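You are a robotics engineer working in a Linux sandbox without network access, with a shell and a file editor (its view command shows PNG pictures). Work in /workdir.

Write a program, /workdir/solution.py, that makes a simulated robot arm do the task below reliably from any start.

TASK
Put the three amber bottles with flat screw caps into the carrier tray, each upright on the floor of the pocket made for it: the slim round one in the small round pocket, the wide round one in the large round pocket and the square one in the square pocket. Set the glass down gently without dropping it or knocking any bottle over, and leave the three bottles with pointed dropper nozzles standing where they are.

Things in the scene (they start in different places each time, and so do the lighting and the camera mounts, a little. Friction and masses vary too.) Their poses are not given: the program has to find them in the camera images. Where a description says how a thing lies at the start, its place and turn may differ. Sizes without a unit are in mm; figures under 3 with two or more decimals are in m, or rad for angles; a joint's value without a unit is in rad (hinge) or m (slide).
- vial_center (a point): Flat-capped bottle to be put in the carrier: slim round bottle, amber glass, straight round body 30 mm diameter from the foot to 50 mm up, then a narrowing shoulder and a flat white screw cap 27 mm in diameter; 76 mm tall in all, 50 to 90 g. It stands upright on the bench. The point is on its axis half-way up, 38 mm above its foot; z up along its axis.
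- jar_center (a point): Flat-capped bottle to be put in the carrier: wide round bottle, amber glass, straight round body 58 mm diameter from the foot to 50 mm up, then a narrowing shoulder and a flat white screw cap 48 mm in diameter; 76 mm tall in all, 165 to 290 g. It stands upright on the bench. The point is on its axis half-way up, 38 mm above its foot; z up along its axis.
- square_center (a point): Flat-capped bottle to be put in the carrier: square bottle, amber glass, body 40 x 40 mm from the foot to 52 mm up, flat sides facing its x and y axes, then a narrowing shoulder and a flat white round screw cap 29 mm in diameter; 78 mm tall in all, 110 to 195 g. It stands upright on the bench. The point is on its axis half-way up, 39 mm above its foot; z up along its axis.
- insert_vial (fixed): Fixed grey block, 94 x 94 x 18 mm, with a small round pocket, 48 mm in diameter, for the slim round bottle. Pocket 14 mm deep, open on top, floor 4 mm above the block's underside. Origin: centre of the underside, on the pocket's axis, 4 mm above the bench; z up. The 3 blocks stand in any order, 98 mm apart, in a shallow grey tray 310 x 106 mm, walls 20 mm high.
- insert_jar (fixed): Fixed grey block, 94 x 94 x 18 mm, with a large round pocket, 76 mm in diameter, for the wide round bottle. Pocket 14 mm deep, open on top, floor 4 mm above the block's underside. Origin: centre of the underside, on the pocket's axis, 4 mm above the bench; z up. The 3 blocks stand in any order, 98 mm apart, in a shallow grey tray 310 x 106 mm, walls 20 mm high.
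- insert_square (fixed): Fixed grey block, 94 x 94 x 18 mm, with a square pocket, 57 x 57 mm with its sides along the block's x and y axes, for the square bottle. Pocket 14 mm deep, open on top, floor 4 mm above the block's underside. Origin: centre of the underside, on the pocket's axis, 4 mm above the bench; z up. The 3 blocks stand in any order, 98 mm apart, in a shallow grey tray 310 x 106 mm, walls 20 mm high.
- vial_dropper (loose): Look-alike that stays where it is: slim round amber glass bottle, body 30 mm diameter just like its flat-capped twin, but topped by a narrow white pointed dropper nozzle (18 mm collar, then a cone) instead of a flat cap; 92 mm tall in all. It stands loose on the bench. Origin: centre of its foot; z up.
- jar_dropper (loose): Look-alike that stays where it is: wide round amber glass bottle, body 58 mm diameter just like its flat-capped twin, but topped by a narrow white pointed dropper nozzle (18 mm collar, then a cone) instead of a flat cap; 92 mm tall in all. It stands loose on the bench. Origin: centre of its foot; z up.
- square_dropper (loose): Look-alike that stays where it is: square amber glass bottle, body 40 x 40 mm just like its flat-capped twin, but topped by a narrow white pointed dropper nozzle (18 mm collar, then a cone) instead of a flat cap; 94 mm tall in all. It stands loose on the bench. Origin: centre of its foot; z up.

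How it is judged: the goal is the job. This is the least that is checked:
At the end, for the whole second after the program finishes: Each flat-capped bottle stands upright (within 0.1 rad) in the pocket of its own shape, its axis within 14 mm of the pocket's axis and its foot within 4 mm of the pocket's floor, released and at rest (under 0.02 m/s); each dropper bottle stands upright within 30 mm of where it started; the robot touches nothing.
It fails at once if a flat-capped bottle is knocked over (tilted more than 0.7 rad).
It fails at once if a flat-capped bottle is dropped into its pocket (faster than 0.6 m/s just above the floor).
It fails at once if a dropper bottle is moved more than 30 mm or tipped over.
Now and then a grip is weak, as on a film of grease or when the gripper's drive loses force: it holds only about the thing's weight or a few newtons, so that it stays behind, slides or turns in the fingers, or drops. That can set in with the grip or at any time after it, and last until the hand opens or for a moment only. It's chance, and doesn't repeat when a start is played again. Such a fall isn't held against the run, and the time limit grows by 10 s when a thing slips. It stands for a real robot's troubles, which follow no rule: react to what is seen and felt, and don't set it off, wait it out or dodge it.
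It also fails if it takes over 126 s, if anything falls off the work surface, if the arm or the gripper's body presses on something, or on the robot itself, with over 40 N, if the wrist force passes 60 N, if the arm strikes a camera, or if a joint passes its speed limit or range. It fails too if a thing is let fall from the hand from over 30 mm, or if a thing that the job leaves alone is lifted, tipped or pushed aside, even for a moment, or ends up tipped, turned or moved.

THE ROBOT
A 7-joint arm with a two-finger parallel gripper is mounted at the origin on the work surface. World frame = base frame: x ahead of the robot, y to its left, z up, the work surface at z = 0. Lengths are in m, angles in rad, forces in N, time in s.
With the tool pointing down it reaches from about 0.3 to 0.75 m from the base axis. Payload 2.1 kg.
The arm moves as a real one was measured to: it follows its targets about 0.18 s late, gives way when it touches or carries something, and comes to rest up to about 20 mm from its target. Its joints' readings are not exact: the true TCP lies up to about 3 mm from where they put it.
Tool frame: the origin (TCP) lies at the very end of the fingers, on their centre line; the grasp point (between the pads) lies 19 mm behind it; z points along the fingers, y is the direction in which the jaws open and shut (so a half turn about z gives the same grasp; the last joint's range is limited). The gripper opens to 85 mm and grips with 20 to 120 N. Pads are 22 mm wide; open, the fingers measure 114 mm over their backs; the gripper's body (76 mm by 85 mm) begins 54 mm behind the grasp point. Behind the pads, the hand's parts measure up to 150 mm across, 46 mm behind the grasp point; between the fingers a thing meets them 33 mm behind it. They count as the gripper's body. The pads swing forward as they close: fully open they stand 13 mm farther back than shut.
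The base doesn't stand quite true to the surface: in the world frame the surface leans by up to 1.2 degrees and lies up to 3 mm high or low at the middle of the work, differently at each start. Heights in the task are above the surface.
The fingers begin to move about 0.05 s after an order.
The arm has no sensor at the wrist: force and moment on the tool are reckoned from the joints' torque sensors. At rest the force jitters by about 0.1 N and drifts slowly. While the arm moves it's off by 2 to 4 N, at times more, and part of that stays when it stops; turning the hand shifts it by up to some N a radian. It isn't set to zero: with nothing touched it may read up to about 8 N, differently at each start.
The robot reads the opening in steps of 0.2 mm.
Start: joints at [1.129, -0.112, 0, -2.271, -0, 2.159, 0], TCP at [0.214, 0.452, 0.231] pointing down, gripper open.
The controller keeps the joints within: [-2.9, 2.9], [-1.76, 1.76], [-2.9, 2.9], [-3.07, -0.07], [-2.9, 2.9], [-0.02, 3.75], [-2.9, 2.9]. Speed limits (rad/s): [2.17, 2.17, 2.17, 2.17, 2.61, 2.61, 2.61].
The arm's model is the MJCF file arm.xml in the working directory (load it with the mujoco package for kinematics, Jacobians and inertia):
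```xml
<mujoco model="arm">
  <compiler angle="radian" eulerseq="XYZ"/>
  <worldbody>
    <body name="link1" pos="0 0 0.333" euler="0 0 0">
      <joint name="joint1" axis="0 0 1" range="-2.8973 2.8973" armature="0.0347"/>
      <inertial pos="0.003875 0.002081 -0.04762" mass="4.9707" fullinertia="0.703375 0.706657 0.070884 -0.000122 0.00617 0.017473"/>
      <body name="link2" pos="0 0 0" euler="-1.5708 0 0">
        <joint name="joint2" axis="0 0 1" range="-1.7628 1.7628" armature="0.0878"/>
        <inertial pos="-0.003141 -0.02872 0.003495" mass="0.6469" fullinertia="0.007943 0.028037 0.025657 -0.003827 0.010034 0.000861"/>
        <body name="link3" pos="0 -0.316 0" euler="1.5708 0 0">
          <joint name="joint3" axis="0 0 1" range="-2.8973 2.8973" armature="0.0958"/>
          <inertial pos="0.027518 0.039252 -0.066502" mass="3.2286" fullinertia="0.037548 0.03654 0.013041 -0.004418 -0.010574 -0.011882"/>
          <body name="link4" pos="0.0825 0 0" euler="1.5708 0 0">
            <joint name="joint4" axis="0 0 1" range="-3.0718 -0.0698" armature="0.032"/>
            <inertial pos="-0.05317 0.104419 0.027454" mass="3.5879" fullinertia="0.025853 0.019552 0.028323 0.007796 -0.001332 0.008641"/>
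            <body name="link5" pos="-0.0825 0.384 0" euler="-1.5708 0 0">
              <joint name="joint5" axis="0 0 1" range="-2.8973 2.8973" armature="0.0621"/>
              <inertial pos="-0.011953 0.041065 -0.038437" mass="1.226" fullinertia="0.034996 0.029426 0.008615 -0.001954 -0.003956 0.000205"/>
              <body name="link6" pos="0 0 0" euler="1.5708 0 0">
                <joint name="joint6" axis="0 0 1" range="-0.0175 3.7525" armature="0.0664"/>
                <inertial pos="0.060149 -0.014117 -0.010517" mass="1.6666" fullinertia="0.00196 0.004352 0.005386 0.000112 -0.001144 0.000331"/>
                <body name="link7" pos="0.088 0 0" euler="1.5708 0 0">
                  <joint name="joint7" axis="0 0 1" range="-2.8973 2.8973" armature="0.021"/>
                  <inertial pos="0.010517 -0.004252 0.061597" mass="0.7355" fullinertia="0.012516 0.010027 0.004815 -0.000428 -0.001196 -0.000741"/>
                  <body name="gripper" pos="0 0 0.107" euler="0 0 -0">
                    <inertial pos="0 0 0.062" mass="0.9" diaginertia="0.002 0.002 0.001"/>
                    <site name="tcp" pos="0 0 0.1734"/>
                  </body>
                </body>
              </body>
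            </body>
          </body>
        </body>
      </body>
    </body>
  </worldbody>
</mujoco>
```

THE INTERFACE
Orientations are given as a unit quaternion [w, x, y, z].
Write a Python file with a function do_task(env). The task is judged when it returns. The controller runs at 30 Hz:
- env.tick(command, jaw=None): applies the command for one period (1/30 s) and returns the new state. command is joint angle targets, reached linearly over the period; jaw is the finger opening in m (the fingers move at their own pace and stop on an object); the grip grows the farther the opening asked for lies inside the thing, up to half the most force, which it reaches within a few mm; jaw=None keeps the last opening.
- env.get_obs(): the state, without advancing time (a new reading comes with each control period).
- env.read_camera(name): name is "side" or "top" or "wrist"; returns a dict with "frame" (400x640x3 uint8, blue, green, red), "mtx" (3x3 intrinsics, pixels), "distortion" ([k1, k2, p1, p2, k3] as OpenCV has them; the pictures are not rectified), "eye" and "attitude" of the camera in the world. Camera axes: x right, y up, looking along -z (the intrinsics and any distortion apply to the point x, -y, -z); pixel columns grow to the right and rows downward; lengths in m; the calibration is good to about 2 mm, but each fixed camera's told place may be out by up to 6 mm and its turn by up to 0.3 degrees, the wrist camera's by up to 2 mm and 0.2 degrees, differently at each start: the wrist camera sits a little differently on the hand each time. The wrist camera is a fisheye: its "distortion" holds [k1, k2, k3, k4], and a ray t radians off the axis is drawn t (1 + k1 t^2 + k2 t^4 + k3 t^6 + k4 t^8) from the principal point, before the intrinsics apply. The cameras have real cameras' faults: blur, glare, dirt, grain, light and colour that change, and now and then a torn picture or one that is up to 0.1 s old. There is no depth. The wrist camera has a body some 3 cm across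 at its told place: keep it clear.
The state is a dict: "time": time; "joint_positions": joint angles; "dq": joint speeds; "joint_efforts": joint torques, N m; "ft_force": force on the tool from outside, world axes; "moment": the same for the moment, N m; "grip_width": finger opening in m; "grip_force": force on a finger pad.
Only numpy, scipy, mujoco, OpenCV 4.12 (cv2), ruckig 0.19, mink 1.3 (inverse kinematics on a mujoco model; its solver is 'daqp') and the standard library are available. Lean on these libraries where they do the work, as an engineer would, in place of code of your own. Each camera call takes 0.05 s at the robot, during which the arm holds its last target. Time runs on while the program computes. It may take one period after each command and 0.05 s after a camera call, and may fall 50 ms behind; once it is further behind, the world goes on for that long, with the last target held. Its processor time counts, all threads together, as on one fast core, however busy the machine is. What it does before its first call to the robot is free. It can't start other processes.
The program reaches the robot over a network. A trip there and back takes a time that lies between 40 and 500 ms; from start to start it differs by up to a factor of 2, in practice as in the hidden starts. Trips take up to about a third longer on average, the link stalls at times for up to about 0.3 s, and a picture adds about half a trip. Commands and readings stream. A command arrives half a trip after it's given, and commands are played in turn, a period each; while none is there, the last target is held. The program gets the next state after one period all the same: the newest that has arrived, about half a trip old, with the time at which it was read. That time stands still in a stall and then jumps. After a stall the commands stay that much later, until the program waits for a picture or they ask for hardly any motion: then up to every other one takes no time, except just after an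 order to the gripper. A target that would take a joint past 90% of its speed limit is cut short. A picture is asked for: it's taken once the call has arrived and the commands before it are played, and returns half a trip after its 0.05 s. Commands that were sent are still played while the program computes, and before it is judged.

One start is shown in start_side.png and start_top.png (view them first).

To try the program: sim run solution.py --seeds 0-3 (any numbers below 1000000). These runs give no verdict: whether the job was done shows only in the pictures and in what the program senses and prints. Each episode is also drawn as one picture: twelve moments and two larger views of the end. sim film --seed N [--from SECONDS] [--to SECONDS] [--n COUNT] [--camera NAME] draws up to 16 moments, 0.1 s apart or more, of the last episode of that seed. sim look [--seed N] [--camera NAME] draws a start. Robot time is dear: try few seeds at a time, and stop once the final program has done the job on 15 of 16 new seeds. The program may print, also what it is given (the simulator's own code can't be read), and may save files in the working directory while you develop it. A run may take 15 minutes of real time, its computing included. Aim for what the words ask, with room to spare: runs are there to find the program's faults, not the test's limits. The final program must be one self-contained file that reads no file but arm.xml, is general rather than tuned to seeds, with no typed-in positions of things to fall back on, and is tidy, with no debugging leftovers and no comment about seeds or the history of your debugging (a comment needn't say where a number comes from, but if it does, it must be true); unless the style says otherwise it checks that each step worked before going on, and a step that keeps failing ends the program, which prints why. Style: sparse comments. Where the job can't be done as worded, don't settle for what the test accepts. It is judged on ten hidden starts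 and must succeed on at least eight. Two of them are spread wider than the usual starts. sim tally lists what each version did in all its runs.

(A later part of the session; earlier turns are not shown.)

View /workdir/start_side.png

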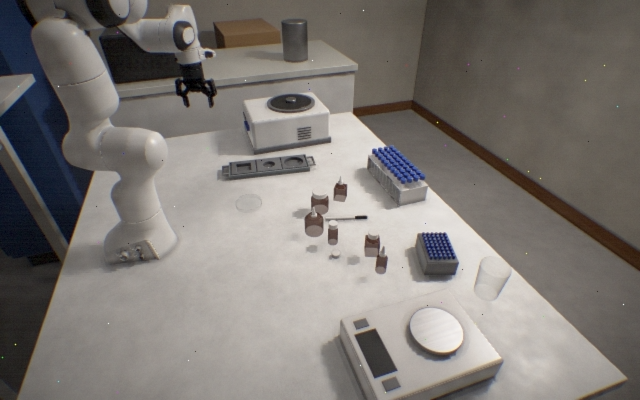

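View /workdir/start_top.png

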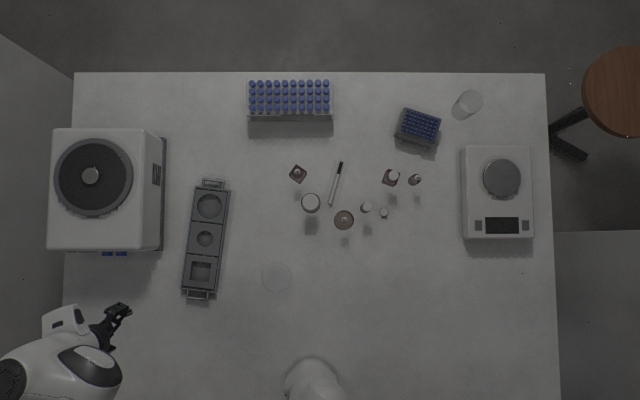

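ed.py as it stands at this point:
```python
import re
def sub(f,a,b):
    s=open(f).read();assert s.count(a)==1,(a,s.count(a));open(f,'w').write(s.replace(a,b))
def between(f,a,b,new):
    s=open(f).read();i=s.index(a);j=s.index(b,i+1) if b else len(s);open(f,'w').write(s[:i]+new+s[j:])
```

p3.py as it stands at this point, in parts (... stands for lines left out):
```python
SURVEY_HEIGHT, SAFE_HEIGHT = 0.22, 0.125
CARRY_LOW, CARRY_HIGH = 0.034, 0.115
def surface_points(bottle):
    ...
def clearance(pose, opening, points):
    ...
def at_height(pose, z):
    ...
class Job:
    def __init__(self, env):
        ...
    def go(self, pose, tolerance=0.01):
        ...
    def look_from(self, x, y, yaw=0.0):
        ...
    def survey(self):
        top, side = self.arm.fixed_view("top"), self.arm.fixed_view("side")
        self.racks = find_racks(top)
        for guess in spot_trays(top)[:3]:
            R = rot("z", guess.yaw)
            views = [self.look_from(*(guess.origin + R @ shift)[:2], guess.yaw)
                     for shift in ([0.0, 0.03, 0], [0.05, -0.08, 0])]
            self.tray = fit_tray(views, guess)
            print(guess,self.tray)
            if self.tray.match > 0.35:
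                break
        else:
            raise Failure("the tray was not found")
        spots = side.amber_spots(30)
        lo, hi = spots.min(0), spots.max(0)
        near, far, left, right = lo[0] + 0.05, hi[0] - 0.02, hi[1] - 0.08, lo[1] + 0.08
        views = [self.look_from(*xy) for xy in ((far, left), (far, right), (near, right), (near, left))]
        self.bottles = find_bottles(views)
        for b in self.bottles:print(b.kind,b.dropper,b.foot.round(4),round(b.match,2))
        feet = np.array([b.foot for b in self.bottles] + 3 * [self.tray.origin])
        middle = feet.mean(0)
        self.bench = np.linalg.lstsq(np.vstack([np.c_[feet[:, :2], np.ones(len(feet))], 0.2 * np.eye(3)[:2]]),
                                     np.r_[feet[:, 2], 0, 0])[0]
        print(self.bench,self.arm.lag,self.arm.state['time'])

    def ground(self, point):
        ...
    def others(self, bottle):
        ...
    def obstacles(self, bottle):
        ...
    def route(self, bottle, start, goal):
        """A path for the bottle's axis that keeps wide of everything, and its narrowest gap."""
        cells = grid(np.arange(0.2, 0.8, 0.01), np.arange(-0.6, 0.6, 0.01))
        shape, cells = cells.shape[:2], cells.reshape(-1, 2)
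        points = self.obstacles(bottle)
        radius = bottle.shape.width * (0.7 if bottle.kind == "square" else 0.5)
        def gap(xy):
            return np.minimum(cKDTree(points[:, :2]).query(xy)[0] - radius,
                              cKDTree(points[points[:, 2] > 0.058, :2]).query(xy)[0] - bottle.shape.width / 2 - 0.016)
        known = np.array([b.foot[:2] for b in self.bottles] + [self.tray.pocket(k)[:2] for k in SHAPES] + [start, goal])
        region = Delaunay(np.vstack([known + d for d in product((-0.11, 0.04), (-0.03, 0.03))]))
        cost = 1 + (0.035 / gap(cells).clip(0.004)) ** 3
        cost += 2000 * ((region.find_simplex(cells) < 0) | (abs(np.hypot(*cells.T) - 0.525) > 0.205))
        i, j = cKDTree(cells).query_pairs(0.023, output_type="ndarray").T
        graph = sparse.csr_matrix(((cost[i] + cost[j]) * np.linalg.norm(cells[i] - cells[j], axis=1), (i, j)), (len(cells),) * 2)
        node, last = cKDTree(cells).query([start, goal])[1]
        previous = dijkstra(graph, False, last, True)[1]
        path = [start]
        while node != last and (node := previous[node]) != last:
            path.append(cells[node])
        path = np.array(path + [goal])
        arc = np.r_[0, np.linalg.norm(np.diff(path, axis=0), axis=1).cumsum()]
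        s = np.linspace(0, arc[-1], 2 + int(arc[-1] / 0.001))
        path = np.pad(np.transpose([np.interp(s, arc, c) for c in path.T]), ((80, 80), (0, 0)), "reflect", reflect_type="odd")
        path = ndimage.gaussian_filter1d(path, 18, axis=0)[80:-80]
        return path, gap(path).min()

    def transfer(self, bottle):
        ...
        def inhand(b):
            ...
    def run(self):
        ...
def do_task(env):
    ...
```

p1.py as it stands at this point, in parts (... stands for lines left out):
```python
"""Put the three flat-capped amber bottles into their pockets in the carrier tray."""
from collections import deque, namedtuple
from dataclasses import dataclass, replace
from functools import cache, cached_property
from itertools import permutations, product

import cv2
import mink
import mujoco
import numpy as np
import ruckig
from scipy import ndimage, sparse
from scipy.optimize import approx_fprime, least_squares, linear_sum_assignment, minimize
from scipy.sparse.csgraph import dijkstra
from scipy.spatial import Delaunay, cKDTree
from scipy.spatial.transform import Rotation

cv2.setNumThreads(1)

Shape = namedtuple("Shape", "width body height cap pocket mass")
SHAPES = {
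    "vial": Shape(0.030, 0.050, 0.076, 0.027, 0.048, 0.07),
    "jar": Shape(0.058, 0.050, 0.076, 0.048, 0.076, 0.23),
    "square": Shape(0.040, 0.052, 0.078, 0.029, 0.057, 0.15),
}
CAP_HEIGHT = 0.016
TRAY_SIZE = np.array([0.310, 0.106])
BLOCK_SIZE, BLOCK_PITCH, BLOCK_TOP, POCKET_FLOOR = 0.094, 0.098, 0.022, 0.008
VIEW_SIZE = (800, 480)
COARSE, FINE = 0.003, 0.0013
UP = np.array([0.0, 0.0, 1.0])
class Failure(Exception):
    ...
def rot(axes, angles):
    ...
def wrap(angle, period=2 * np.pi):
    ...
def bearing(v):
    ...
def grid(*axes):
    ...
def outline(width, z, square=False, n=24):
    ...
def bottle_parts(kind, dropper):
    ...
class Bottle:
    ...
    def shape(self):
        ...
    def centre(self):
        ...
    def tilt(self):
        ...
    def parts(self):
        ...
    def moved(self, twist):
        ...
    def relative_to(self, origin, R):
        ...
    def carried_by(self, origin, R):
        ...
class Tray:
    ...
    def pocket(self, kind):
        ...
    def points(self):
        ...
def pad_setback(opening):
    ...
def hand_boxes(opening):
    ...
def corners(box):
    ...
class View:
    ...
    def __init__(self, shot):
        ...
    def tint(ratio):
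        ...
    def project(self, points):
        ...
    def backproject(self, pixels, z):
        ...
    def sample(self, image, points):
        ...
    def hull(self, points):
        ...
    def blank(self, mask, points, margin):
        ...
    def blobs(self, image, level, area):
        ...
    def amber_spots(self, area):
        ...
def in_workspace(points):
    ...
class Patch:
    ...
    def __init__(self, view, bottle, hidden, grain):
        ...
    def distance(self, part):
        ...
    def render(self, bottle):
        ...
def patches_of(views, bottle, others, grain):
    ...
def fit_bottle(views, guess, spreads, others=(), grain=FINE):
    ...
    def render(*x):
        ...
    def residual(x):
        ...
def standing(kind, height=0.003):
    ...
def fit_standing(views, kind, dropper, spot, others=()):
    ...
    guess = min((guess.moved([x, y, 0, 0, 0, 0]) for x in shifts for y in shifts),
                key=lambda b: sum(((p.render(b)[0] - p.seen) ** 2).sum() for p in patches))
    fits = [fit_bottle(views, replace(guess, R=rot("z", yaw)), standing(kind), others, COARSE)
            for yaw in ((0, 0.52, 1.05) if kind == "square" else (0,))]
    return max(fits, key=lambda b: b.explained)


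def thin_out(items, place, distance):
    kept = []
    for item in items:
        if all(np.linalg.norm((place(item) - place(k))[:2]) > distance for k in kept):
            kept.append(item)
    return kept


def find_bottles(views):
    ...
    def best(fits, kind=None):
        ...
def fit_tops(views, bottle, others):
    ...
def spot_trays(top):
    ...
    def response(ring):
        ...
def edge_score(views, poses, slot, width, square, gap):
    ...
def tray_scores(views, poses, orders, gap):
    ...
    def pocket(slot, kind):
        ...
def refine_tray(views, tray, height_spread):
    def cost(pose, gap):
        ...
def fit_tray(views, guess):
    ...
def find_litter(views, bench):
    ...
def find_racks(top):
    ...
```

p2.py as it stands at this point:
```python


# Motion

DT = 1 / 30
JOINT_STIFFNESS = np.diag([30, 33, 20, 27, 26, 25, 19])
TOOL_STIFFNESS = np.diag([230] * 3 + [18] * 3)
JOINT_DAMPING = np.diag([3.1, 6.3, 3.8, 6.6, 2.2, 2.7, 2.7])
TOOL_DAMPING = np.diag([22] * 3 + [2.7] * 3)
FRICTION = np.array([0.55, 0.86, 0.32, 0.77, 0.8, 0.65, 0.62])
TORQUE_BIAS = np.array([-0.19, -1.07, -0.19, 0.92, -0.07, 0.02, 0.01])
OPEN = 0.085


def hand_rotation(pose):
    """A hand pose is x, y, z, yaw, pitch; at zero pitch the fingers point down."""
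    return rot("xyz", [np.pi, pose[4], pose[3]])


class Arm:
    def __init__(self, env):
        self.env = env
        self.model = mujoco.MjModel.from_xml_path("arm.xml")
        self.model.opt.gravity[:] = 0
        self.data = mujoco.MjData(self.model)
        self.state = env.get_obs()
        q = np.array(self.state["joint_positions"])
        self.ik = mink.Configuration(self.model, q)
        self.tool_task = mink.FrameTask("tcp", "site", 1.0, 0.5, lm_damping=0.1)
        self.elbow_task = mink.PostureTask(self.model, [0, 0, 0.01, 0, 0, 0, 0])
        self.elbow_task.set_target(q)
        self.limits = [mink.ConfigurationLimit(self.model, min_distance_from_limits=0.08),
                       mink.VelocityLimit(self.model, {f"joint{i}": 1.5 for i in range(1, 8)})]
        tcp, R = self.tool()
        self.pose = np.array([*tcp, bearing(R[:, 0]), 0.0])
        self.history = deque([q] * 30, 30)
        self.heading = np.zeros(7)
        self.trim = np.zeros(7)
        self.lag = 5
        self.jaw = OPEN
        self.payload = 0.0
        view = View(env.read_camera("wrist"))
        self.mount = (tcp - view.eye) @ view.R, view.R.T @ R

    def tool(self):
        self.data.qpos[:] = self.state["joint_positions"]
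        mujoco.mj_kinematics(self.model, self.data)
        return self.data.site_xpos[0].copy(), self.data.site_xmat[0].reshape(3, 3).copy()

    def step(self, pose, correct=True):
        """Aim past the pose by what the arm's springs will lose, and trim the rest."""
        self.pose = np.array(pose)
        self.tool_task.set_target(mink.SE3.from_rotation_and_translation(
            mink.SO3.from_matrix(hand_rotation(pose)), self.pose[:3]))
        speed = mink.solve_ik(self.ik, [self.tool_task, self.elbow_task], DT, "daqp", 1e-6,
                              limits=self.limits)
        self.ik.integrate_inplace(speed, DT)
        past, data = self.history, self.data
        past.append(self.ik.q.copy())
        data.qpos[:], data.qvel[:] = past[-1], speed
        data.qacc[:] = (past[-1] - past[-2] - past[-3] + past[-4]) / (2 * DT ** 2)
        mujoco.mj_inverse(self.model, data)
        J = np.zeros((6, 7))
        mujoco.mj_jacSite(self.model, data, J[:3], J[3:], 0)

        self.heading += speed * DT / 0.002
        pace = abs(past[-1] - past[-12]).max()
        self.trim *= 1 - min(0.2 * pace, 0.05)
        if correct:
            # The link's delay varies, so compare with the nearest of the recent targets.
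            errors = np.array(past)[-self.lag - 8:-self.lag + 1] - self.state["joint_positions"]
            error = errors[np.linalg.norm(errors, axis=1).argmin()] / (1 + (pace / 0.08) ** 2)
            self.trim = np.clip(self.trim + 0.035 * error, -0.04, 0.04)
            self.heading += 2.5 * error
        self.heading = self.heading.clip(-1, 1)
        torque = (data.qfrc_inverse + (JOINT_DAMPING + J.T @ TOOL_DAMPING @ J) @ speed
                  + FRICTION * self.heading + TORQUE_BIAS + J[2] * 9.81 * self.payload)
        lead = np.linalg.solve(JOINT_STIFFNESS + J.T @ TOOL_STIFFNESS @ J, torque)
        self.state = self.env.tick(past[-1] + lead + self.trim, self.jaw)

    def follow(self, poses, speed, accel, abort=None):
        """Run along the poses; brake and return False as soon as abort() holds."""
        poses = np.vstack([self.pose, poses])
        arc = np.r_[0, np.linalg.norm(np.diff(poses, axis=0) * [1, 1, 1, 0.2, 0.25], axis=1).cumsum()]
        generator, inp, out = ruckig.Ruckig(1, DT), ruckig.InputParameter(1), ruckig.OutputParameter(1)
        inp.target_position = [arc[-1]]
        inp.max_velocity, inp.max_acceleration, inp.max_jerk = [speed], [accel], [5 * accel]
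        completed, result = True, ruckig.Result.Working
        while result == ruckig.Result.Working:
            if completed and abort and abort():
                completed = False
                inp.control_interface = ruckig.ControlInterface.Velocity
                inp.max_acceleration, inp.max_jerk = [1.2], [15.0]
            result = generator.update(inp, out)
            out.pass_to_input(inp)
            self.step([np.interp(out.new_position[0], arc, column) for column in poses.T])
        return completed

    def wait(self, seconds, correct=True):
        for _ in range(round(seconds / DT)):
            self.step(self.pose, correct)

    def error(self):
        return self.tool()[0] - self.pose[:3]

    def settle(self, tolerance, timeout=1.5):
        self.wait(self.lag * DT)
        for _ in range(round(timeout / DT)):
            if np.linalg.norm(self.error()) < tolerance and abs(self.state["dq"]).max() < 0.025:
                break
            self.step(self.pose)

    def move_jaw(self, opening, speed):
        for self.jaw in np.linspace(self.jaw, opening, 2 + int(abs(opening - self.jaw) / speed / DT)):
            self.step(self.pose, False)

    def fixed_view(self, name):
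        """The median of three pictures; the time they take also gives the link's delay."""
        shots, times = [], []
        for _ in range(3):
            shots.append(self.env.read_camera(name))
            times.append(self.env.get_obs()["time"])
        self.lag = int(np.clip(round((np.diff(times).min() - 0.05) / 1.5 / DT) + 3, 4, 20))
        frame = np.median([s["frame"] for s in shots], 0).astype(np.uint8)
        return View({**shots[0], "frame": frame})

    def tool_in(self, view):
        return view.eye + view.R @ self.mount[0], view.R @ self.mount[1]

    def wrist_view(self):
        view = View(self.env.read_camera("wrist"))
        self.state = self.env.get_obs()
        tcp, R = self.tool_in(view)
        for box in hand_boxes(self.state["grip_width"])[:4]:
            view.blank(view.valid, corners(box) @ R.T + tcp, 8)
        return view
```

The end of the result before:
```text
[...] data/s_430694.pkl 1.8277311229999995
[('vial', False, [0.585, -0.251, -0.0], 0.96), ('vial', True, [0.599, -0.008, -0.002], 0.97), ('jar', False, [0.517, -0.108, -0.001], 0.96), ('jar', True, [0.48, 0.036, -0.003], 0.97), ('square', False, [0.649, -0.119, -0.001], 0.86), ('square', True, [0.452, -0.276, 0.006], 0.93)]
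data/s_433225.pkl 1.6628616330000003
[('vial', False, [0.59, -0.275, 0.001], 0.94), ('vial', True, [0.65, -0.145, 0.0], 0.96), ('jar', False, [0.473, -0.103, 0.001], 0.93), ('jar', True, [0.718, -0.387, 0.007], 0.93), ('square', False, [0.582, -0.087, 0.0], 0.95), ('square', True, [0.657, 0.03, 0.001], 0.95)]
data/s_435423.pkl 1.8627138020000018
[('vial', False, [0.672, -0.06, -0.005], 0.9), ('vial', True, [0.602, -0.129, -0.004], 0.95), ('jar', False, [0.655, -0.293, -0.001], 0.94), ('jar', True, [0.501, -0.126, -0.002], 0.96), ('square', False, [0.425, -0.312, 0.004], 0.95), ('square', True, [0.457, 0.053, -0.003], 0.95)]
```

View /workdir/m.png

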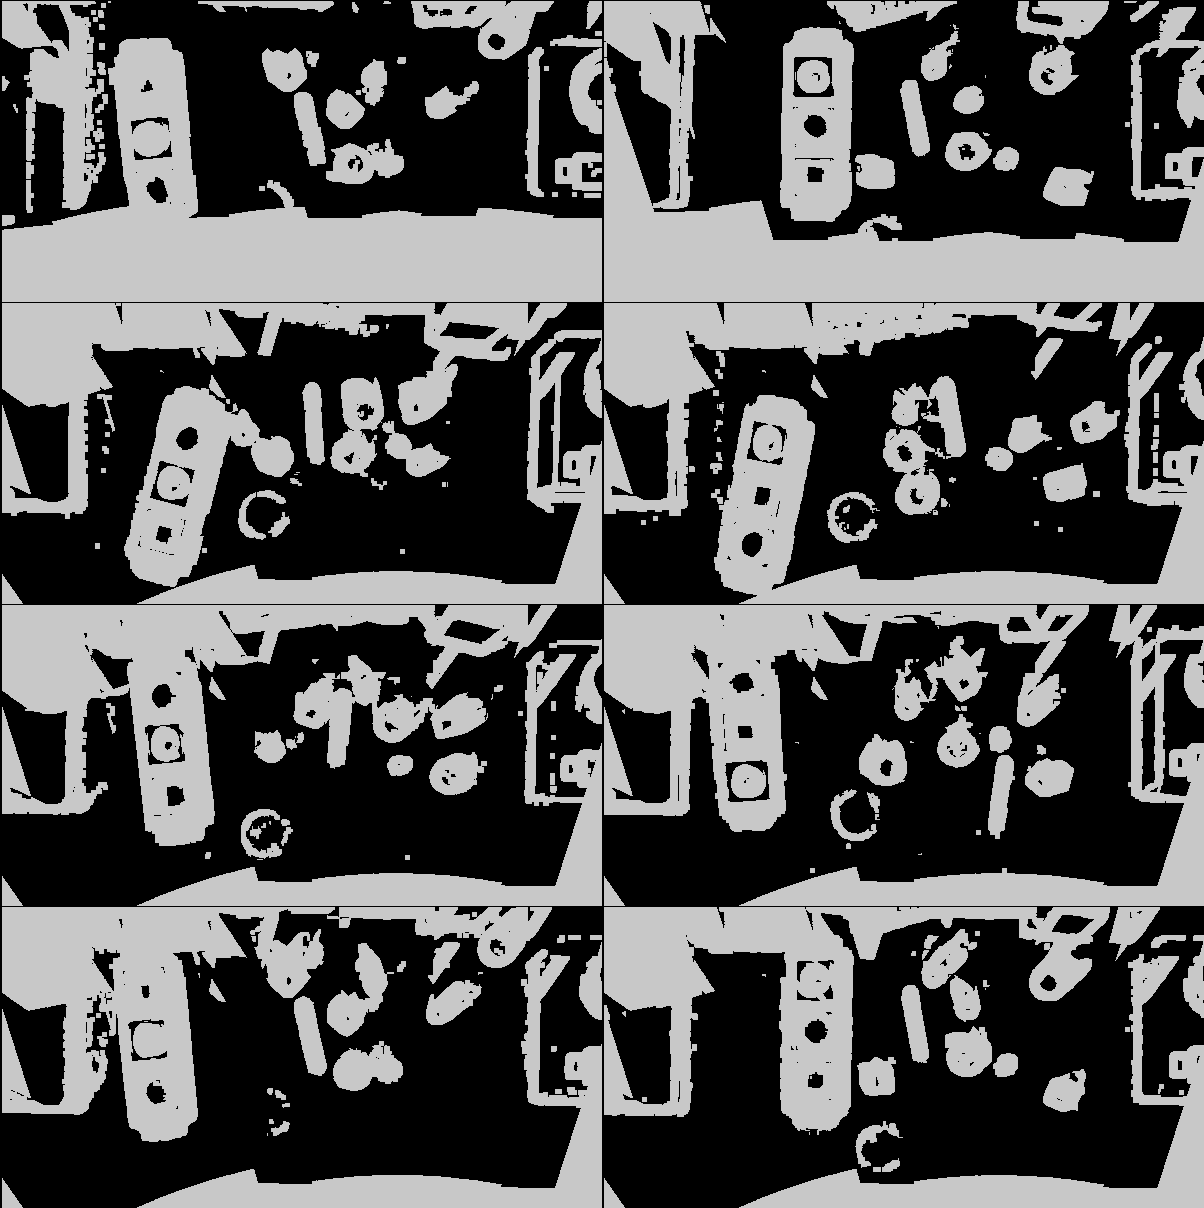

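```bash
cd /workdir; cat > p3.py <<'E'


# The job

SURVEY_HEIGHT, SAFE_HEIGHT = 0.22, 0.125
CARRY_LOW, CARRY_HIGH = 0.040, 0.120
GRIP_DEPTH = 0.043
ATTEMPTS = 5


def surface_points(bottle):
    return np.vstack([np.linspace(*np.split(p, 2), 4).reshape(-1, 3) for p in bottle.parts])


def clearance(pose, opening, points):
    boxes = hand_boxes(opening)
    local = ((points - pose[:3]) @ hand_rotation(pose))[:, None]
    gaps = np.maximum(boxes[:, 0] - local, local - boxes[:, 1])
    return (np.linalg.norm(gaps.clip(0), axis=2) + gaps.max(2).clip(None, 0)).min()


def opening_for(bottle):
    return min(bottle.shape.width + 0.03, OPEN)


def at_height(pose, z):
    return np.array([pose[0], pose[1], z, *pose[3:]])


def pose_for(held, foot, yaw):
    """The hand pose that puts a bottle, given in the tool frame, upright with its foot there."""
    lean = np.arctan2(held.R[0, 2], -held.R[2, 2])
    pose = np.array([*foot, yaw, -lean if abs(lean) > 0.05 else 0])
    pose[:3] -= hand_rotation(pose) @ held.foot
    return pose


def smooth(path):
    """The path with rounded corners, at millimetre steps."""
    arc = np.r_[0, np.linalg.norm(np.diff(path, axis=0), axis=1).cumsum()]
    steps = np.linspace(0, arc[-1], 2 + int(arc[-1] / 0.001))
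    path = np.transpose([np.interp(steps, arc, column) for column in np.transpose(path)])
    path = np.pad(path, ((80, 80), (0, 0)), "reflect", reflect_type="odd")
    return ndimage.gaussian_filter1d(path, 18, axis=0)[80:-80]


class Job:
    def __init__(self, env):
        self.arm = Arm(env)
        self.tray = self.racks = self.bench = self.litter = None
        self.bottles = []

    def go(self, pose, tolerance=0.012):
        self.arm.follow([pose], 0.3, 0.7)
        self.arm.settle(tolerance)

    def look_from(self, x, y, yaw=0.0):
        reach = np.hypot(x, y)
        xy = np.array([x, y]) * np.clip(reach, 0.36, 0.7) / reach
        self.go([*xy, SURVEY_HEIGHT, yaw, 0])
        return self.arm.wrist_view()

    def survey_tray(self, top):
        guesses = spot_trays(top)
        for guess in guesses[:1] + guesses[:3]:
            views = [self.look_from(*(guess.origin + rot("z", guess.yaw) @ shift)[:2], guess.yaw)
                     for shift in ([-0.03, 0.03, 0], [0.02, -0.08, 0])]
            self.tray = fit_tray(views, guess)
            print(self.tray) #D
            if self.tray.match > 0.38:
                return views
        raise Failure("the tray was not found")

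    def survey_bottles(self, side):
        spots = side.amber_spots(25)[:7]
        if not len(spots):
            raise Failure("no amber bottle is in sight")
        (near, right, _), (far, left, _) = spots.min(0), spots.max(0)
        far, left, right = max(far - 0.03, near + 0.08), left - 0.07, right + 0.07
        middle = (near + far) / 2
        views = []
        for stations in ([(far, left), (far, right), (near, right), (near - 0.02, left)],
                         [(middle, left + 0.1), (far + 0.06, (left + right) / 2), (middle, right - 0.1)]):
            views += [self.look_from(*xy) for xy in stations]
            self.bottles = find_bottles(views)
            print([(b.kind,b.dropper,b.foot.round(3).tolist(),round(float(b.match),2)) for b in self.bottles]) #D
            if len(self.bottles) == 6 and min(b.match for b in self.bottles) > 0.75:
                break
        missing = set(SHAPES) - {b.kind for b in self.bottles if not b.dropper}
        if missing:
            raise Failure(f"no flat-capped {' or '.join(missing)} was found")
        return views

    def survey(self):
        top, side = self.arm.fixed_view("top"), self.arm.fixed_view("side")
        self.racks = find_racks(top)
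        views = self.survey_tray(top) + self.survey_bottles(side)
        feet = np.array([b.foot for b in self.bottles] + 3 * [self.tray.origin])
        rows = np.vstack([np.c_[feet[:, :2], np.ones(len(feet))], 0.2 * np.eye(3)[:2]])
        self.bench = np.linalg.lstsq(rows, np.r_[feet[:, 2], 0, 0], rcond=None)[0]
        self.litter = cKDTree(np.vstack([find_litter(views, self.bench), self.tray.points()[:, :2]]))
        self.bottles = [replace(b, foot=self.on_bench(b.foot)) for b in self.bottles]

    def on_bench(self, point):
        return np.array([point[0], point[1], self.bench @ [point[0], point[1], 1]])

    def others(self, bottle):
        return [b for b in self.bottles if b.dropper or b.kind != bottle.kind]

    def obstacles(self, bottle):
        return np.vstack([self.racks] + [surface_points(b) for b in self.others(bottle)])

    def seated(self, bottle):
        offset = bottle.foot - self.tray.pocket(bottle.kind)
        return np.hypot(*offset[:2]) < 0.012 and offset[2] < 0.008 and bottle.tilt < 0.1

    def route(self, bottle, start, goal):
        """A path for the bottle's axis that keeps wide of everything, and its narrowest gap."""
        points = self.obstacles(bottle)

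        def gap(xy):
            glass = cKDTree(points[:, :2]).query(xy)[0] - bottle.radius
            fingers = cKDTree(points[points[:, 2] > 0.058, :2]).query(xy)[0]
            return np.minimum(glass, fingers - bottle.shape.width / 2 - 0.016)

        cells = grid(np.arange(0.2, 0.8, 0.01), np.arange(-0.6, 0.6, 0.01)).reshape(-1, 2)
        known = np.array([b.foot[:2] for b in self.bottles]
                         + [self.tray.pocket(kind)[:2] for kind in SHAPES] + [start, goal])
        region = Delaunay(np.vstack([known + d for d in product((-0.11, 0.04), (-0.03, 0.03))]))
        outside = (region.find_simplex(cells) < 0) | (abs(np.hypot(*cells.T) - 0.53) > 0.21)
        littered = self.litter.query(cells, distance_upper_bound=0.05)[0] < bottle.radius + 0.005
        cost = 1 + (0.035 / gap(cells).clip(0.004)) ** 3 + 1.5 * littered + 2000 * outside
        tree = cKDTree(cells)
        i, j = tree.query_pairs(0.023, output_type="ndarray").T
        weights = (cost[i] + cost[j]) * np.linalg.norm(cells[i] - cells[j], axis=1)
        node, last = tree.query([start, goal])[1]
        graph = sparse.csr_matrix((weights, (i, j)), (len(cells),) * 2)
        onward = dijkstra(graph, directed=False, indices=last, return_predecessors=True)[1]
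        path = [start]
        while node != last and (node := onward[node]) != last:
            path.append(cells[node])
        path = smooth(path + [goal])
        return path, gap(path).min()

    def grasp_pose(self, bottle):
        """Choose the turn of the hand that leaves the most room to the neighbours."""
        ahead = bearing(bottle.foot)
        if bottle.kind == "square":
            turns = wrap(bearing(bottle.R[:, 0]) - ahead + np.arange(4) * np.pi / 2)
        else:
            turns = np.arange(-1.6, 1.6, 0.1)
        points = self.obstacles(bottle)
        tcp = bottle.foot + bottle.R[:, 2] * bottle.shape.body
        tcp[2] = bottle.foot[2] + bottle.shape.height - GRIP_DEPTH
        return max((np.array([*tcp, ahead + turn, 0]) for turn in turns if abs(turn) < 2),
                   key=lambda pose: min(clearance(pose, opening_for(bottle), points), 0.03)
                   - 0.003 * abs(pose[3] - self.tray.yaw))

    def approach(self, bottle):
        """Hover over the bottle, make sure of its cap and measure it from close by."""
        for _ in range(4):
            self.go(at_height(self.grasp_pose(bottle), bottle.foot[2] + SAFE_HEIGHT), 0.004)
            flat, dropper = fit_tops([self.arm.wrist_view()], bottle, self.others(bottle))
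            print(bottle.kind,'look',(flat.foot-bottle.foot).round(4),round(flat.match,2),round(dropper.match,2),self.arm.state['time']) #D
            if flat.match > max(0.75, dropper.match):
                return replace(flat, foot=at_height(flat.foot, bottle.foot[2]))
            twin = next((b for b in self.bottles if b.dropper and b.kind == bottle.kind), None)
            if twin and dropper.match > 0.85:
                rest = [b for b in self.bottles if b.kind != bottle.kind]
                bottle = replace(twin, dropper=False)
                self.bottles = rest + [bottle, dropper]
        raise Failure(f"the {bottle.kind}'s flat cap could not be made out")

    def grasp(self, bottle):
        arm = self.arm
        pose = self.grasp_pose(bottle)
        turn = wrap(pose[3] - arm.pose[3], np.pi / 2) if bottle.kind == "square" else 0
        pose[3] = arm.pose[3] + turn
        arm.jaw = opening_for(bottle)
        if not arm.follow([at_height(pose, pose[2] + 0.06), pose], 0.1, 0.3, arm.pushed_up(12)):
            return None
        arm.settle(0.002)
        print(' at grasp',arm.error().round(4),round(clearance(pose,arm.jaw,self.obstacles(bottle)),3)) #D
        return self.close_on(bottle)

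    def close_on(self, bottle):
        arm = self.arm
        arm.move_jaw(bottle.shape.width - 0.008, 0.05)
        arm.jaw = 0.0
        arm.wait(0.1 + arm.lag * DT, correct=False)
        return self.inspect(bottle.relative_to(*arm.tool()))

    def inspect(self, held):
        """The bottle's pose in the tool frame, or None if it is not in the hand."""
        arm = self.arm
        for _ in range(3):
            view = arm.wrist_view()
            if arm.state["grip_width"] < held.shape.cap - 0.008:
                print(' empty',arm.state['time']) #D
                break
            tcp, R = arm.tool_in(view)
            spreads = block_diag(R.T * [[0.004], [0.003], [0.02]], 0.3 * R[:, 1])
            for slide in (0, 0.015, 0.03):
                bottle = held.carried_by(tcp - slide * UP, R)
                for grain in (COARSE, FINE):
                    bottle = fit_bottle([view], bottle, spreads, self.others(held), grain)
                print(' held',bottle.relative_to(tcp,R).foot.round(4),round(bottle.tilt,2),round(bottle.match,2),round(arm.state['grip_width'],4),round(arm.state['grip_force'],1),arm.state['time']) #D
                if bottle.match > 0.8:
                    self.view = view
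                    return bottle.relative_to(tcp, R)
        return None

    def weak(self):
        return self.arm.state["grip_force"] < 20

    def carry(self, held):
        """Take the bottle to its pocket, or to the nearest bare spot if the grip gives way."""
        arm = self.arm
        start = held.carried_by(*arm.tool()).foot
        goal = self.tray.pocket(held.kind)
        path, gap = self.route(held, start[:2], goal[:2])
        height = CARRY_LOW if gap > 0.014 else CARRY_HIGH
        yaws = np.linspace(arm.pose[3], self.tray.yaw, len(path))
        poses = np.array([pose_for(held, self.on_bench(xy) + height * UP, yaw)
                          for xy, yaw in zip(path, yaws)])
        width = arm.state["grip_width"]
        print(' route',round(gap,3),len(path)) #D

        def sliding():
            return arm.state["grip_width"] < width - 0.0012

        def slipping():
            return sliding() or self.weak()

        arm.payload = held.shape.mass
        arm.follow(poses[:1], 0.08, 0.3, slipping)
        while True:
            arm.wait(arm.lag * DT)
            seen = self.inspect(held)
            if seen is None:
                return
            here = np.linalg.norm(poses - arm.pose, axis=1).argmin()
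            if slipping() or np.linalg.norm(seen.foot - held.foot) > 0.008:
                break
            if arm.follow(poses[here:], 0.14, 0.3, slipping):
                return self.insert(held)
        bare = self.litter.query(path)[0] > 0.04
        bare[[0, -1]] = True
        stop = min(np.flatnonzero(bare), key=lambda i: abs(i - here))
        print(f"The grip on the {held.kind} is giving way: setting it down")
        print(here,stop) #D
        if abs(stop - here) > 3:
            poses[:, 2] += max(0, seen.foot[2] - held.foot[2])
            if not arm.follow(poses[np.linspace(here, stop, abs(stop - here) + 1, dtype=int)],
                              0.1, 0.3, lambda: arm.state["grip_width"] < held.shape.cap - 0.008):
                return
        if stop == len(path) - 1:
            return self.insert(seen)
        floor = start if stop == 0 else self.on_bench(path[stop])
        self.set_down(pose_for(seen, floor, arm.pose[3]))

    def insert(self, held):
        """Line the bottle up with its pocket in one close picture and lower it in."""
        arm = self.arm
        for _ in range(3):
            arm.settle(0.004)
            held = self.inspect(held)
            if held is None:
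                return
            for part in held.carried_by(*arm.tool_in(self.view)).parts:
                self.view.blank(self.view.valid, part, 4)
            tray = refine_tray([self.view], self.tray, 0.001)
            goal = tray.pocket(held.kind)
            print(' tray',(goal-self.tray.pocket(held.kind)).round(4),round(tray.match,2)) #D
            if tray.match < 0.1 or np.linalg.norm(goal - self.tray.pocket(held.kind)) > 0.006:
                goal = self.tray.pocket(held.kind)
            pose = pose_for(held, goal, self.tray.yaw)
            arm.follow([at_height(pose, pose[2] + 0.022)], 0.05, 0.3)
            arm.settle(0.0025)
            if self.set_down(pose) < 0.009:
                return
            arm.follow([at_height(pose, pose[2] + 0.035)], 0.05, 0.3)
        raise Failure(f"the {held.kind} does not go into its pocket")

    def set_down(self, pose):
        """Lower until the bottle is borne; returns how far above the pose that happened."""
        arm = self.arm
        speed = 0.018
        arm.follow([at_height(pose, min(arm.pose[2], pose[2] + 0.018))], 0.08, 0.4, arm.pushed_up(7))
        pushed = arm.pushed_up(4 + 9.81 * arm.payload)
        bottom = at_height(pose, pose[2] - 0.025)
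        while not arm.follow([bottom], speed, 0.3, correct=False,
                             abort=lambda: pushed() or arm.error()[2] > 0.008 + speed * arm.lag * DT):
            arm.wait(0.1 + arm.lag * DT, correct=False)
            if pushed() or arm.error()[2] > 0.007:
                break
        print(' down',arm.error().round(4),round(arm.tool()[0][2]-pose[2],4),pushed(),arm.state['time']) #D
        return arm.tool()[0][2] - pose[2]

    def release(self, bottle):
        arm = self.arm
        arm.payload = 0.0
        arm.follow([at_height(arm.pose, max(arm.pose[2], arm.tool()[0][2]))], 0.05, 0.5, correct=False)
        arm.jaw = max(arm.jaw, arm.state["grip_width"] - 0.003)
        arm.move_jaw(opening_for(bottle), 0.06)
        arm.wait(0.15)
        arm.follow([at_height(arm.pose, max(arm.pose[2], SAFE_HEIGHT + 0.01))], 0.12, 0.35)
        arm.jaw = OPEN
        arm.settle(0.012)

    def locate(self, bottle):
        """Find a bottle that has left the hand: under it, or else anywhere on the bench."""
        arm, others = self.arm, self.others(bottle)
        spot = self.on_bench(arm.pose)
        if np.linalg.norm(spot - self.tray.pocket(bottle.kind)) < 0.025:
            spot[2] = self.tray.pocket(bottle.kind)[2]
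        for _ in range(2):
            views = [arm.wrist_view()]
            found = fit_loose(views, bottle.kind, spot, others)
            if found.match > 0.85 and found.tilt < 0.08:
                return found
        self.go(at_height(arm.pose, SURVEY_HEIGHT))
        for _ in range(2):
            spots = [s for v in (arm.wrist_view(), arm.fixed_view("side")) for s in v.without(others).amber_spots(25)]
            spot = self.on_bench(min(spots, key=lambda s: np.linalg.norm(s - spot), default=spot))
            views = [self.look_from(spot[0] + dx, spot[1] + dy) for dx, dy in ((-0.03, -0.08), (0.03, 0.1))]
            found = fit_loose(views, bottle.kind, spot, others)
            if found.match > 0.75:
                return found
        raise Failure(f"the {bottle.kind} was lost from sight")

    def transfer(self, bottle):
        for _ in range(ATTEMPTS):
            if bottle.tilt > 0.7:
                raise Failure(f"the {bottle.kind} lies on its side")
            bottle = self.approach(bottle)
            held = self.grasp(bottle)
            if held and not self.weak():
                self.carry(held)
            self.release(bottle)
            bottle = self.locate(bottle)
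            self.bottles = self.others(bottle) + [bottle]
            print(' LOCATED',(bottle.foot-self.tray.pocket(bottle.kind)).round(4),round(bottle.tilt,3),round(bottle.match,2),self.arm.state['time']) #D
            if self.seated(bottle):
                print(f"The {bottle.kind} stands in its pocket")
                return
        raise Failure(f"the {bottle.kind} is not in its pocket after {ATTEMPTS} tries")

    def run(self):
        self.survey()
        targets = [b for b in self.bottles if not b.dropper]
        for bottle in sorted(targets, key=lambda b: np.linalg.norm(b.foot - self.tray.origin)):
            self.transfer(bottle)
        self.look_from(*self.tray.origin[:2] - [0.02, 0.06], self.tray.yaw)


def do_task(env):
    try:
        Job(env).run()
    except Failure as why:
        print("Stopped:", why)
E
python - <<'E'
from ed import *
f='p1.py'
sub(f,'from scipy.optimize','from scipy.linalg import block_diag\nfrom scipy.optimize')
sub(f,'''    @property
    def tilt''','''    @property
    def radius(self):
        return self.shape.width * (0.7 if self.kind == "square" else 0.5)

    @property
    def tilt''')
sub(f,'''    def blobs''','''    def without(self, bottles):
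        view = copy(self)
        view.valid = self.valid.copy()
        for bottle in bottles:
            for part in bottle.parts:
                self.blank(view.valid, part, 4)
        return view

    def blobs''')
sub(f,'from dataclasses','from copy import copy\nfrom dataclasses')
sub(f,'def thin_out','''def fit_loose(views, kind, spot, others):
    """Fit a flat-capped bottle that may stand, lean or lie near the spot."""
    bottle = fit_standing(views, kind, False, spot, others)
    bottle = fit_bottle(views, bottle, np.diag([0.02, 0.02, 0.005, 0.1, 0.1, 0.5]), others)
    if bottle.match > 0.88:
        return bottle
    spreads = np.diag([0.03, 0.03, 0.003, 0, 0, 1])[[0, 1, 2, 5]]
    centre = spot + UP * bottle.shape.width / 2
    turns = [rot("yz", [np.pi / 2, yaw]) for yaw in np.arange(8) * np.pi / 4]
    fits = [fit_bottle(views, Bottle(kind, False, centre - R[:, 2] * bottle.shape.body / 2, R),
                       spreads, others, COARSE) for R in turns]
    fits = [fit_bottle(views, b, spreads, others) for b in sorted(fits, key=lambda b: -b.match)[:4]]
    return max(fits + [bottle], key=lambda b: b.match)


def thin_out''')
f='p2.py'
sub(f,'abort=None)','abort=None, correct=True)')
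sub(f,'for column in poses.T])','for column in poses.T], correct)')
sub(f,'    def settle','''    def pushed_up(self, force):
        """A test of whether the upward force has grown by so much from now."""
        before = np.mean(self.lift)
        return lambda: np.mean(list(self.lift)[-3:]) - before > force

    def settle''')
sub(f,'''self.trim, self.jaw)
''','''self.trim, self.jaw)
        self.lift.append(self.state["ft_force"][2])
''')
sub(f,'''        self.heading = np.zeros''','''        self.lift = deque([self.state["ft_force"][2]], 15)
        self.heading = np.zeros''')
f='p3.py'
between(f,'            for part in held.carried','            goal = tray.pocket','''            view = self.view.without([held.carried_by(*arm.tool_in(self.view))])
            tray = refine_tray([view], self.tray, 0.001)
''')
sub(f,'self.litter = None','self.litter = self.view = None')
E
cat > mk.sh <<'E'
cat p1.py p2.py p3.py rec.py > dev.py; cat p1.py p2.py p3.py | grep -v '#D$' > solution.py
E
sh mk.sh; sim run dev.py --seeds 0,2,3,4
```

```text
seed 0: ran (89.63 s, 4.25 s of it while the program computed)
  peaks (forces smoothed over 0.04 s; joint_speed as a share of its limit): {'wrist_N': 6.26, 'joint_speed': 0.52}
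  printed:
    Tray(origin=array([0.5227205 , 0.29712166, 0.00384507]), yaw=np.float64(0.0967060982302686), order=('jar', 'vial', 'square'), match=np.float64(0.7255145850611068))
    [('vial', False, [0.589, -0.274, 0.001], 0.9), ('vial', True, [0.651, -0.145, 0.001], 0.91), ('jar', False, [0.475, -0.102, 0.0], 0.95), ('jar', True, [0.723, -0.392, 0.002], 0.91), ('square', False, [0.583, -0.085, -0.001], 0.88), ('square', True, [0.658, 0.029, -0.0], 0.94)]
    square look [-0.0032  0.0006 -0.001 ] 0.97 0.71 18.8167
     at grasp [-0.0012  0.0005 -0.0008] 0.027
     held [0.0009 0.0003 0.036 ] 0.0 0.98 0.0389 45.2 21.9417
     route 0.046 417
     held [0.0011 0.0001 0.0373] 0.0 0.98 0.0389 45.1 23.5083
     held [0.0008 0.     0.0368] 0.0 0.98 0.0389 45.1 28.1167
     tray [-0.002   0.0031 -0.0001] 0.41
     down [-0.0017 -0.0017  0.013 ] -0.0005 False 33.775
     LOCATED [-0.0052 -0.0007  0.0019] 0.007 0.96 36.9083
    The square stands in its pocket
    jar look [-0.0019  0.0021 -0.0004] 0.97 0.4 39.7833
     at grasp [ 0.0003  0.0019 -0.0004] 0.122
     held [-0.0006  0.0004  0.0312] 0.01 0.98 0.0554 63.5 43.3917
     route 0.124 400
     held [-0.0006  0.0004  0.0313] 0.02 0.98 0.0554 63.6 45.0083
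     held [-0.0008  0.0004  0.0306] 0.02 0.98 0.0554 63.6 49.0167
     tray [-0.002   0.0009 -0.    ] 0.21
     down [0.0009 0.0008 0.012 ] 0.0044 False 53.7833
     LOCATED [-0.0016 -0.0001  0.0027] 0.015 0.96 56.9
    The jar stands in its pocket
    vial look [ 0.0026  0.0021 -0.0001] 0.97 0.74 60.075
     at grasp [ 0.0001  0.0018 -0.0002] 0.07
     held [-0.0017  0.0004  0.0323] 0.01 0.98 0.0297 2.0 63.9833
     LOCATED [ 0.0715 -0.572  -0.0117] 0.008 0.96 66.9083
    vial look [ 0.0001  0.0001 -0.0001] 0.96 0.74 68.7
     at grasp [-0.0009  0.0009  0.0009] 0.072
     held [0.0007 0.0005 0.0331] 0.01 0.98 0.0276 59.2 71.9
     route 0.038 590
     held [0.0008 0.0004 0.0331] 0.01 0.98 0.0276 59.1 73.4583
     held [0.0006 0.0003 0.0329] 0.01 0.98 0.0276 59.1 78.875
     tray [-0.0019  0.0022 -0.0004] 0.42
     down [-0.002  -0.002   0.0086] 0.0039 False 83.5583
     LOCATED [-0.0038 -0.0013  0.0007] 0.006 0.96 86.5833
    The vial stands in its pocket
    data/r_194949.pkl
seed 2: ran (84.33 s, 4.46 s of it while the program computed)
  peaks (forces smoothed over 0.04 s; joint_speed as a share of its limit): {'wrist_N': 10.24, 'joint_speed': 0.41}
  printed:
    Tray(origin=array([0.41421725, 0.28255682, 0.00069503]), yaw=np.float64(-0.19688902545238007), order=('jar', 'square', 'vial'), match=np.float64(0.7246278769496804))
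    [('vial', False, [0.531, -0.237, -0.005], 0.9), ('vial', True, [0.586, -0.002, -0.006], 0.76), ('jar', False, [0.508, -0.003, -0.005], 0.94), ('jar', True, [0.421, -0.026, -0.006], 0.93), ('square', False, [0.559, -0.374, -0.006], 0.93), ('square', True, [0.438, -0.315, -0.003], 0.9)]
    jar look [-0.0036  0.0015 -0.0009] 0.93 0.35 18.725
     at grasp [-0.0018  0.0007 -0.0003] 0.037
     held [-0.0016  0.0008  0.032 ] 0.02 0.97 0.0556 63.9 22.4667
     route 0.027 367
     held [-0.0015  0.0007  0.0322] 0.01 0.98 0.0556 63.8 23.9417
     held [-0.0013  0.001   0.0313] 0.02 0.94 0.0556 63.8 27.7167
     tray [-0.0026  0.0004 -0.    ] 0.22
     down [0.0011 0.0016 0.0132] 0.0019 True 31.2917
     LOCATED [-0.0017  0.0001 -0.0001] 0.022 0.95 34.4667
    The jar stands in its pocket
    vial look [ 0.0012  0.0024 -0.0005] 0.94 0.67 38.025
     at grasp [ 0.002  -0.0004 -0.0004] 0.056
     held [-0.0011  0.0005  0.033 ] 0.02 0.98 0.0278 60.3 42.7
     route 0.042 717
     held [-0.0012  0.0005  0.0332] 0.01 0.98 0.0278 60.2 44.3417
     held [-0.0012  0.0004  0.0327] 0.01 0.98 0.0278 60.2 50.6417
     tray [-0.0013  0.0029 -0.0002] 0.42
     down [-0.0028 -0.0013  0.0072] 0.0013 False 55.3
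     LOCATED [-0.004   0.0011  0.0001] 0.017 0.96 58.375
    The vial stands in its pocket
    square look [ 0.0045  0.0034 -0.002 ] 0.95 0.7 61.6833
     at grasp [ 0.0003  0.0017 -0.0007] 0.074
     held [-0.      0.0004  0.0377] 0.01 0.98 0.0387 62.0 65.35
     route 0.032 724
     held [0.0001 0.0004 0.0377] 0.01 0.98 0.0387 61.8 66.9417
     held [-0.0005  0.0005  0.0363] 0.01 0.98 0.0387 61.8 73.3333
     tray [-0.002   0.0017 -0.0001] 0.43
     down [-0.0009  0.0004  0.0131] 0.0 True 78.0833
     LOCATED [-0.0021  0.0001 -0.0012] 0.026 0.88 81.3083
    The square stands in its pocket
    data/r_194956.pkl
seed 3: ran (71.44 s, 4.2 s of it while the program computed)
  peaks (forces smoothed over 0.04 s; joint_speed as a share of its limit): {'wrist_N': 7.94, 'joint_speed': 0.42}
  printed:
    Tray(origin=array([ 0.43506495,  0.25280217, -0.00424486]), yaw=np.float64(-0.259622410415002), order=('square', 'vial', 'jar'), match=np.float64(0.737397807679309))
    [('vial', False, [0.544, 0.118, -0.006], 0.9), ('vial', True, [0.479, -0.233, -0.001], 0.92), ('jar', False, [0.5, -0.099, -0.004], 0.92), ('jar', True, [0.588, -0.125, -0.004], 0.96), ('square', False, [0.492, 0.057, -0.006], 0.94), ('square', True, [0.592, -0.227, -0.0], 0.94)]
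    vial look [-0.003   0.0015 -0.0007] 0.92 0.64 17.7
     at grasp [-0.0013  0.0013 -0.0004] 0.027
     held [-0.0007  0.0011  0.0311] 0.03 0.98 0.0278 60.6 21.3833
     route 0.034 174
     held [-0.0007  0.0012  0.031 ] 0.02 0.98 0.0278 60.4 22.9167
     held [-0.0009  0.001   0.0305] 0.03 0.95 0.0278 60.4 25.5583
     tray [-0.0021  0.0027 -0.0002] 0.45
     down [0.0009 0.0012 0.0103] 0.0016 True 29.4917
     LOCATED [-0.0011  0.0024  0.0006] 0.028 0.94 32.675
    The vial stands in its pocket
    square look [-0.0036  0.0001 -0.001 ] 0.95 0.69 34.5167
     at grasp [-0.0003 -0.0011 -0.0008] 0.068
     held [-0.0004  0.0009  0.0362] 0.01 0.98 0.0387 60.3 37.5833
     route 0.042 305
     held [-0.0006  0.0009  0.0361] 0.01 0.98 0.0387 60.4 39.075
     held [-0.0008  0.001   0.0354] 0.01 0.98 0.0387 60.4 42.3667
     tray [-0.0029  0.0015 -0.    ] 0.24
     down [0.0001 0.0002 0.0083] -0.0018 False 47.1917
     LOCATED [-0.0025  0.0016  0.0006] 0.024 0.94 50.3
    The square stands in its pocket
    jar look [-0.      0.0022 -0.001 ] 0.94 0.36 53.0917
     at grasp [ 0.0008  0.0018 -0.0001] 0.055
     held [-0.0023  0.0012  0.0335] 0.03 0.98 0.0552 63.9 56.8
     route 0.033 367
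     held [-0.0017  0.0012  0.037 ] 0.02 0.98 0.0548 66.4 58.325
     held [-0.0023  0.0013  0.0353] 0.03 0.97 0.0548 66.4 62.0333
     tray [-0.0014  0.0036  0.    ] 0.4
     down [0.001  0.0015 0.0133] 0.0056 True 65.2583
     LOCATED [-0.0002  0.0035  0.002 ] 0.028 0.95 68.3667
    The jar stands in its pocket
    data/r_194951.pkl
seed 4: ran (85.22 s, 4.12 s of it while the program computed)
  peaks (forces smoothed over 0.04 s; joint_speed as a share of its limit): {'wrist_N': 6.55, 'joint_speed': 0.51}
  printed:
    Tray(origin=array([ 0.54043666,  0.31503603, -0.00407715]), yaw=np.float64(0.06925533674366466), order=('vial', 'square', 'jar'), match=np.float64(0.7179745776833218))
    [('vial', False, [0.585, -0.25, 0.0], 0.95), ('vial', True, [0.6, -0.007, -0.002], 0.95), ('jar', False, [0.517, -0.107, -0.001], 0.94), ('jar', True, [0.48, 0.036, -0.003], 0.97), ('square', False, [0.649, -0.119, -0.002], 0.91), ('square', True, [0.452, -0.276, 0.005], 0.93)]
    jar look [-0.0005  0.0024 -0.0005] 0.97 0.4 18.4667
     at grasp [0.0014 0.0013 0.0005] 0.057
     held [-0.0023  0.001   0.0328] 0.0 0.98 0.0556 63.9 22.9583
     route 0.042 653
     held [-0.0023  0.0011  0.0325] 0.0 0.98 0.0556 63.7 24.5
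     held [-0.0027  0.0012  0.0319] 0.0 0.99 0.0556 63.7 30.2667
     tray [-0.0018  0.0028 -0.0002] 0.43
     down [-0.0027 -0.0012  0.0089] 0.0036 True 34.5833
     LOCATED [-0.0049 -0.0004  0.0009] 0.021 0.98 37.8667
    The jar stands in its pocket
    square look [ 0.0007  0.0031 -0.0012] 0.96 0.74 40.6917
     at grasp [-0.0006  0.0013 -0.0013] 0.047
     held [-0.0001  0.0008  0.0351] 0.01 0.98 0.0387 62.3 44.475
     route 0.032 506
     held [-0.0003  0.0009  0.0346] 0.01 0.98 0.0387 62.2 46.0417
     held [-0.0006  0.0013  0.0338] 0.0 0.99 0.0387 62.2 50.8833
     tray [-0.0021  0.0018 -0.0001] 0.47
     down [-0.0021 -0.0005  0.0133] 0.0032 True 55.3917
     LOCATED [-0.0054 -0.0006  0.0007] 0.025 0.98 58.6167
    The square stands in its pocket
    vial look [ 0.0016  0.0022 -0.0002] 0.95 0.71 61.75
     at grasp [-0.0009  0.0014 -0.0011] 0.063
     held [-0.0007  0.0012  0.0332] 0.0 0.98 0.0278 59.9 65.8167
     route 0.046 702
     held [-0.0006  0.0012  0.0335] 0.01 0.98 0.0278 59.8 67.3917
     held [-0.0005  0.0014  0.0332] 0.0 0.98 0.0278 59.8 73.5417
     tray [-0.0028  0.0007 -0.0002] 0.23
     down [0.0009 0.0004 0.0133] 0.0052 False 78.9333
     LOCATED [-0.0026  0.0006 -0.    ] 0.013 0.96 82.1333
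    The vial stands in its pocket
    data/r_194951.pkl
seed 0 drawn, picture: /workdir/pics/film_15_0.png
seed 2 drawn, picture: /workdir/pics/film_15_2.png
seed 3 drawn, picture: /workdir/pics/film_15_3.png
seed 4 drawn, picture: /workdir/pics/film_15_4.png
4 run
```

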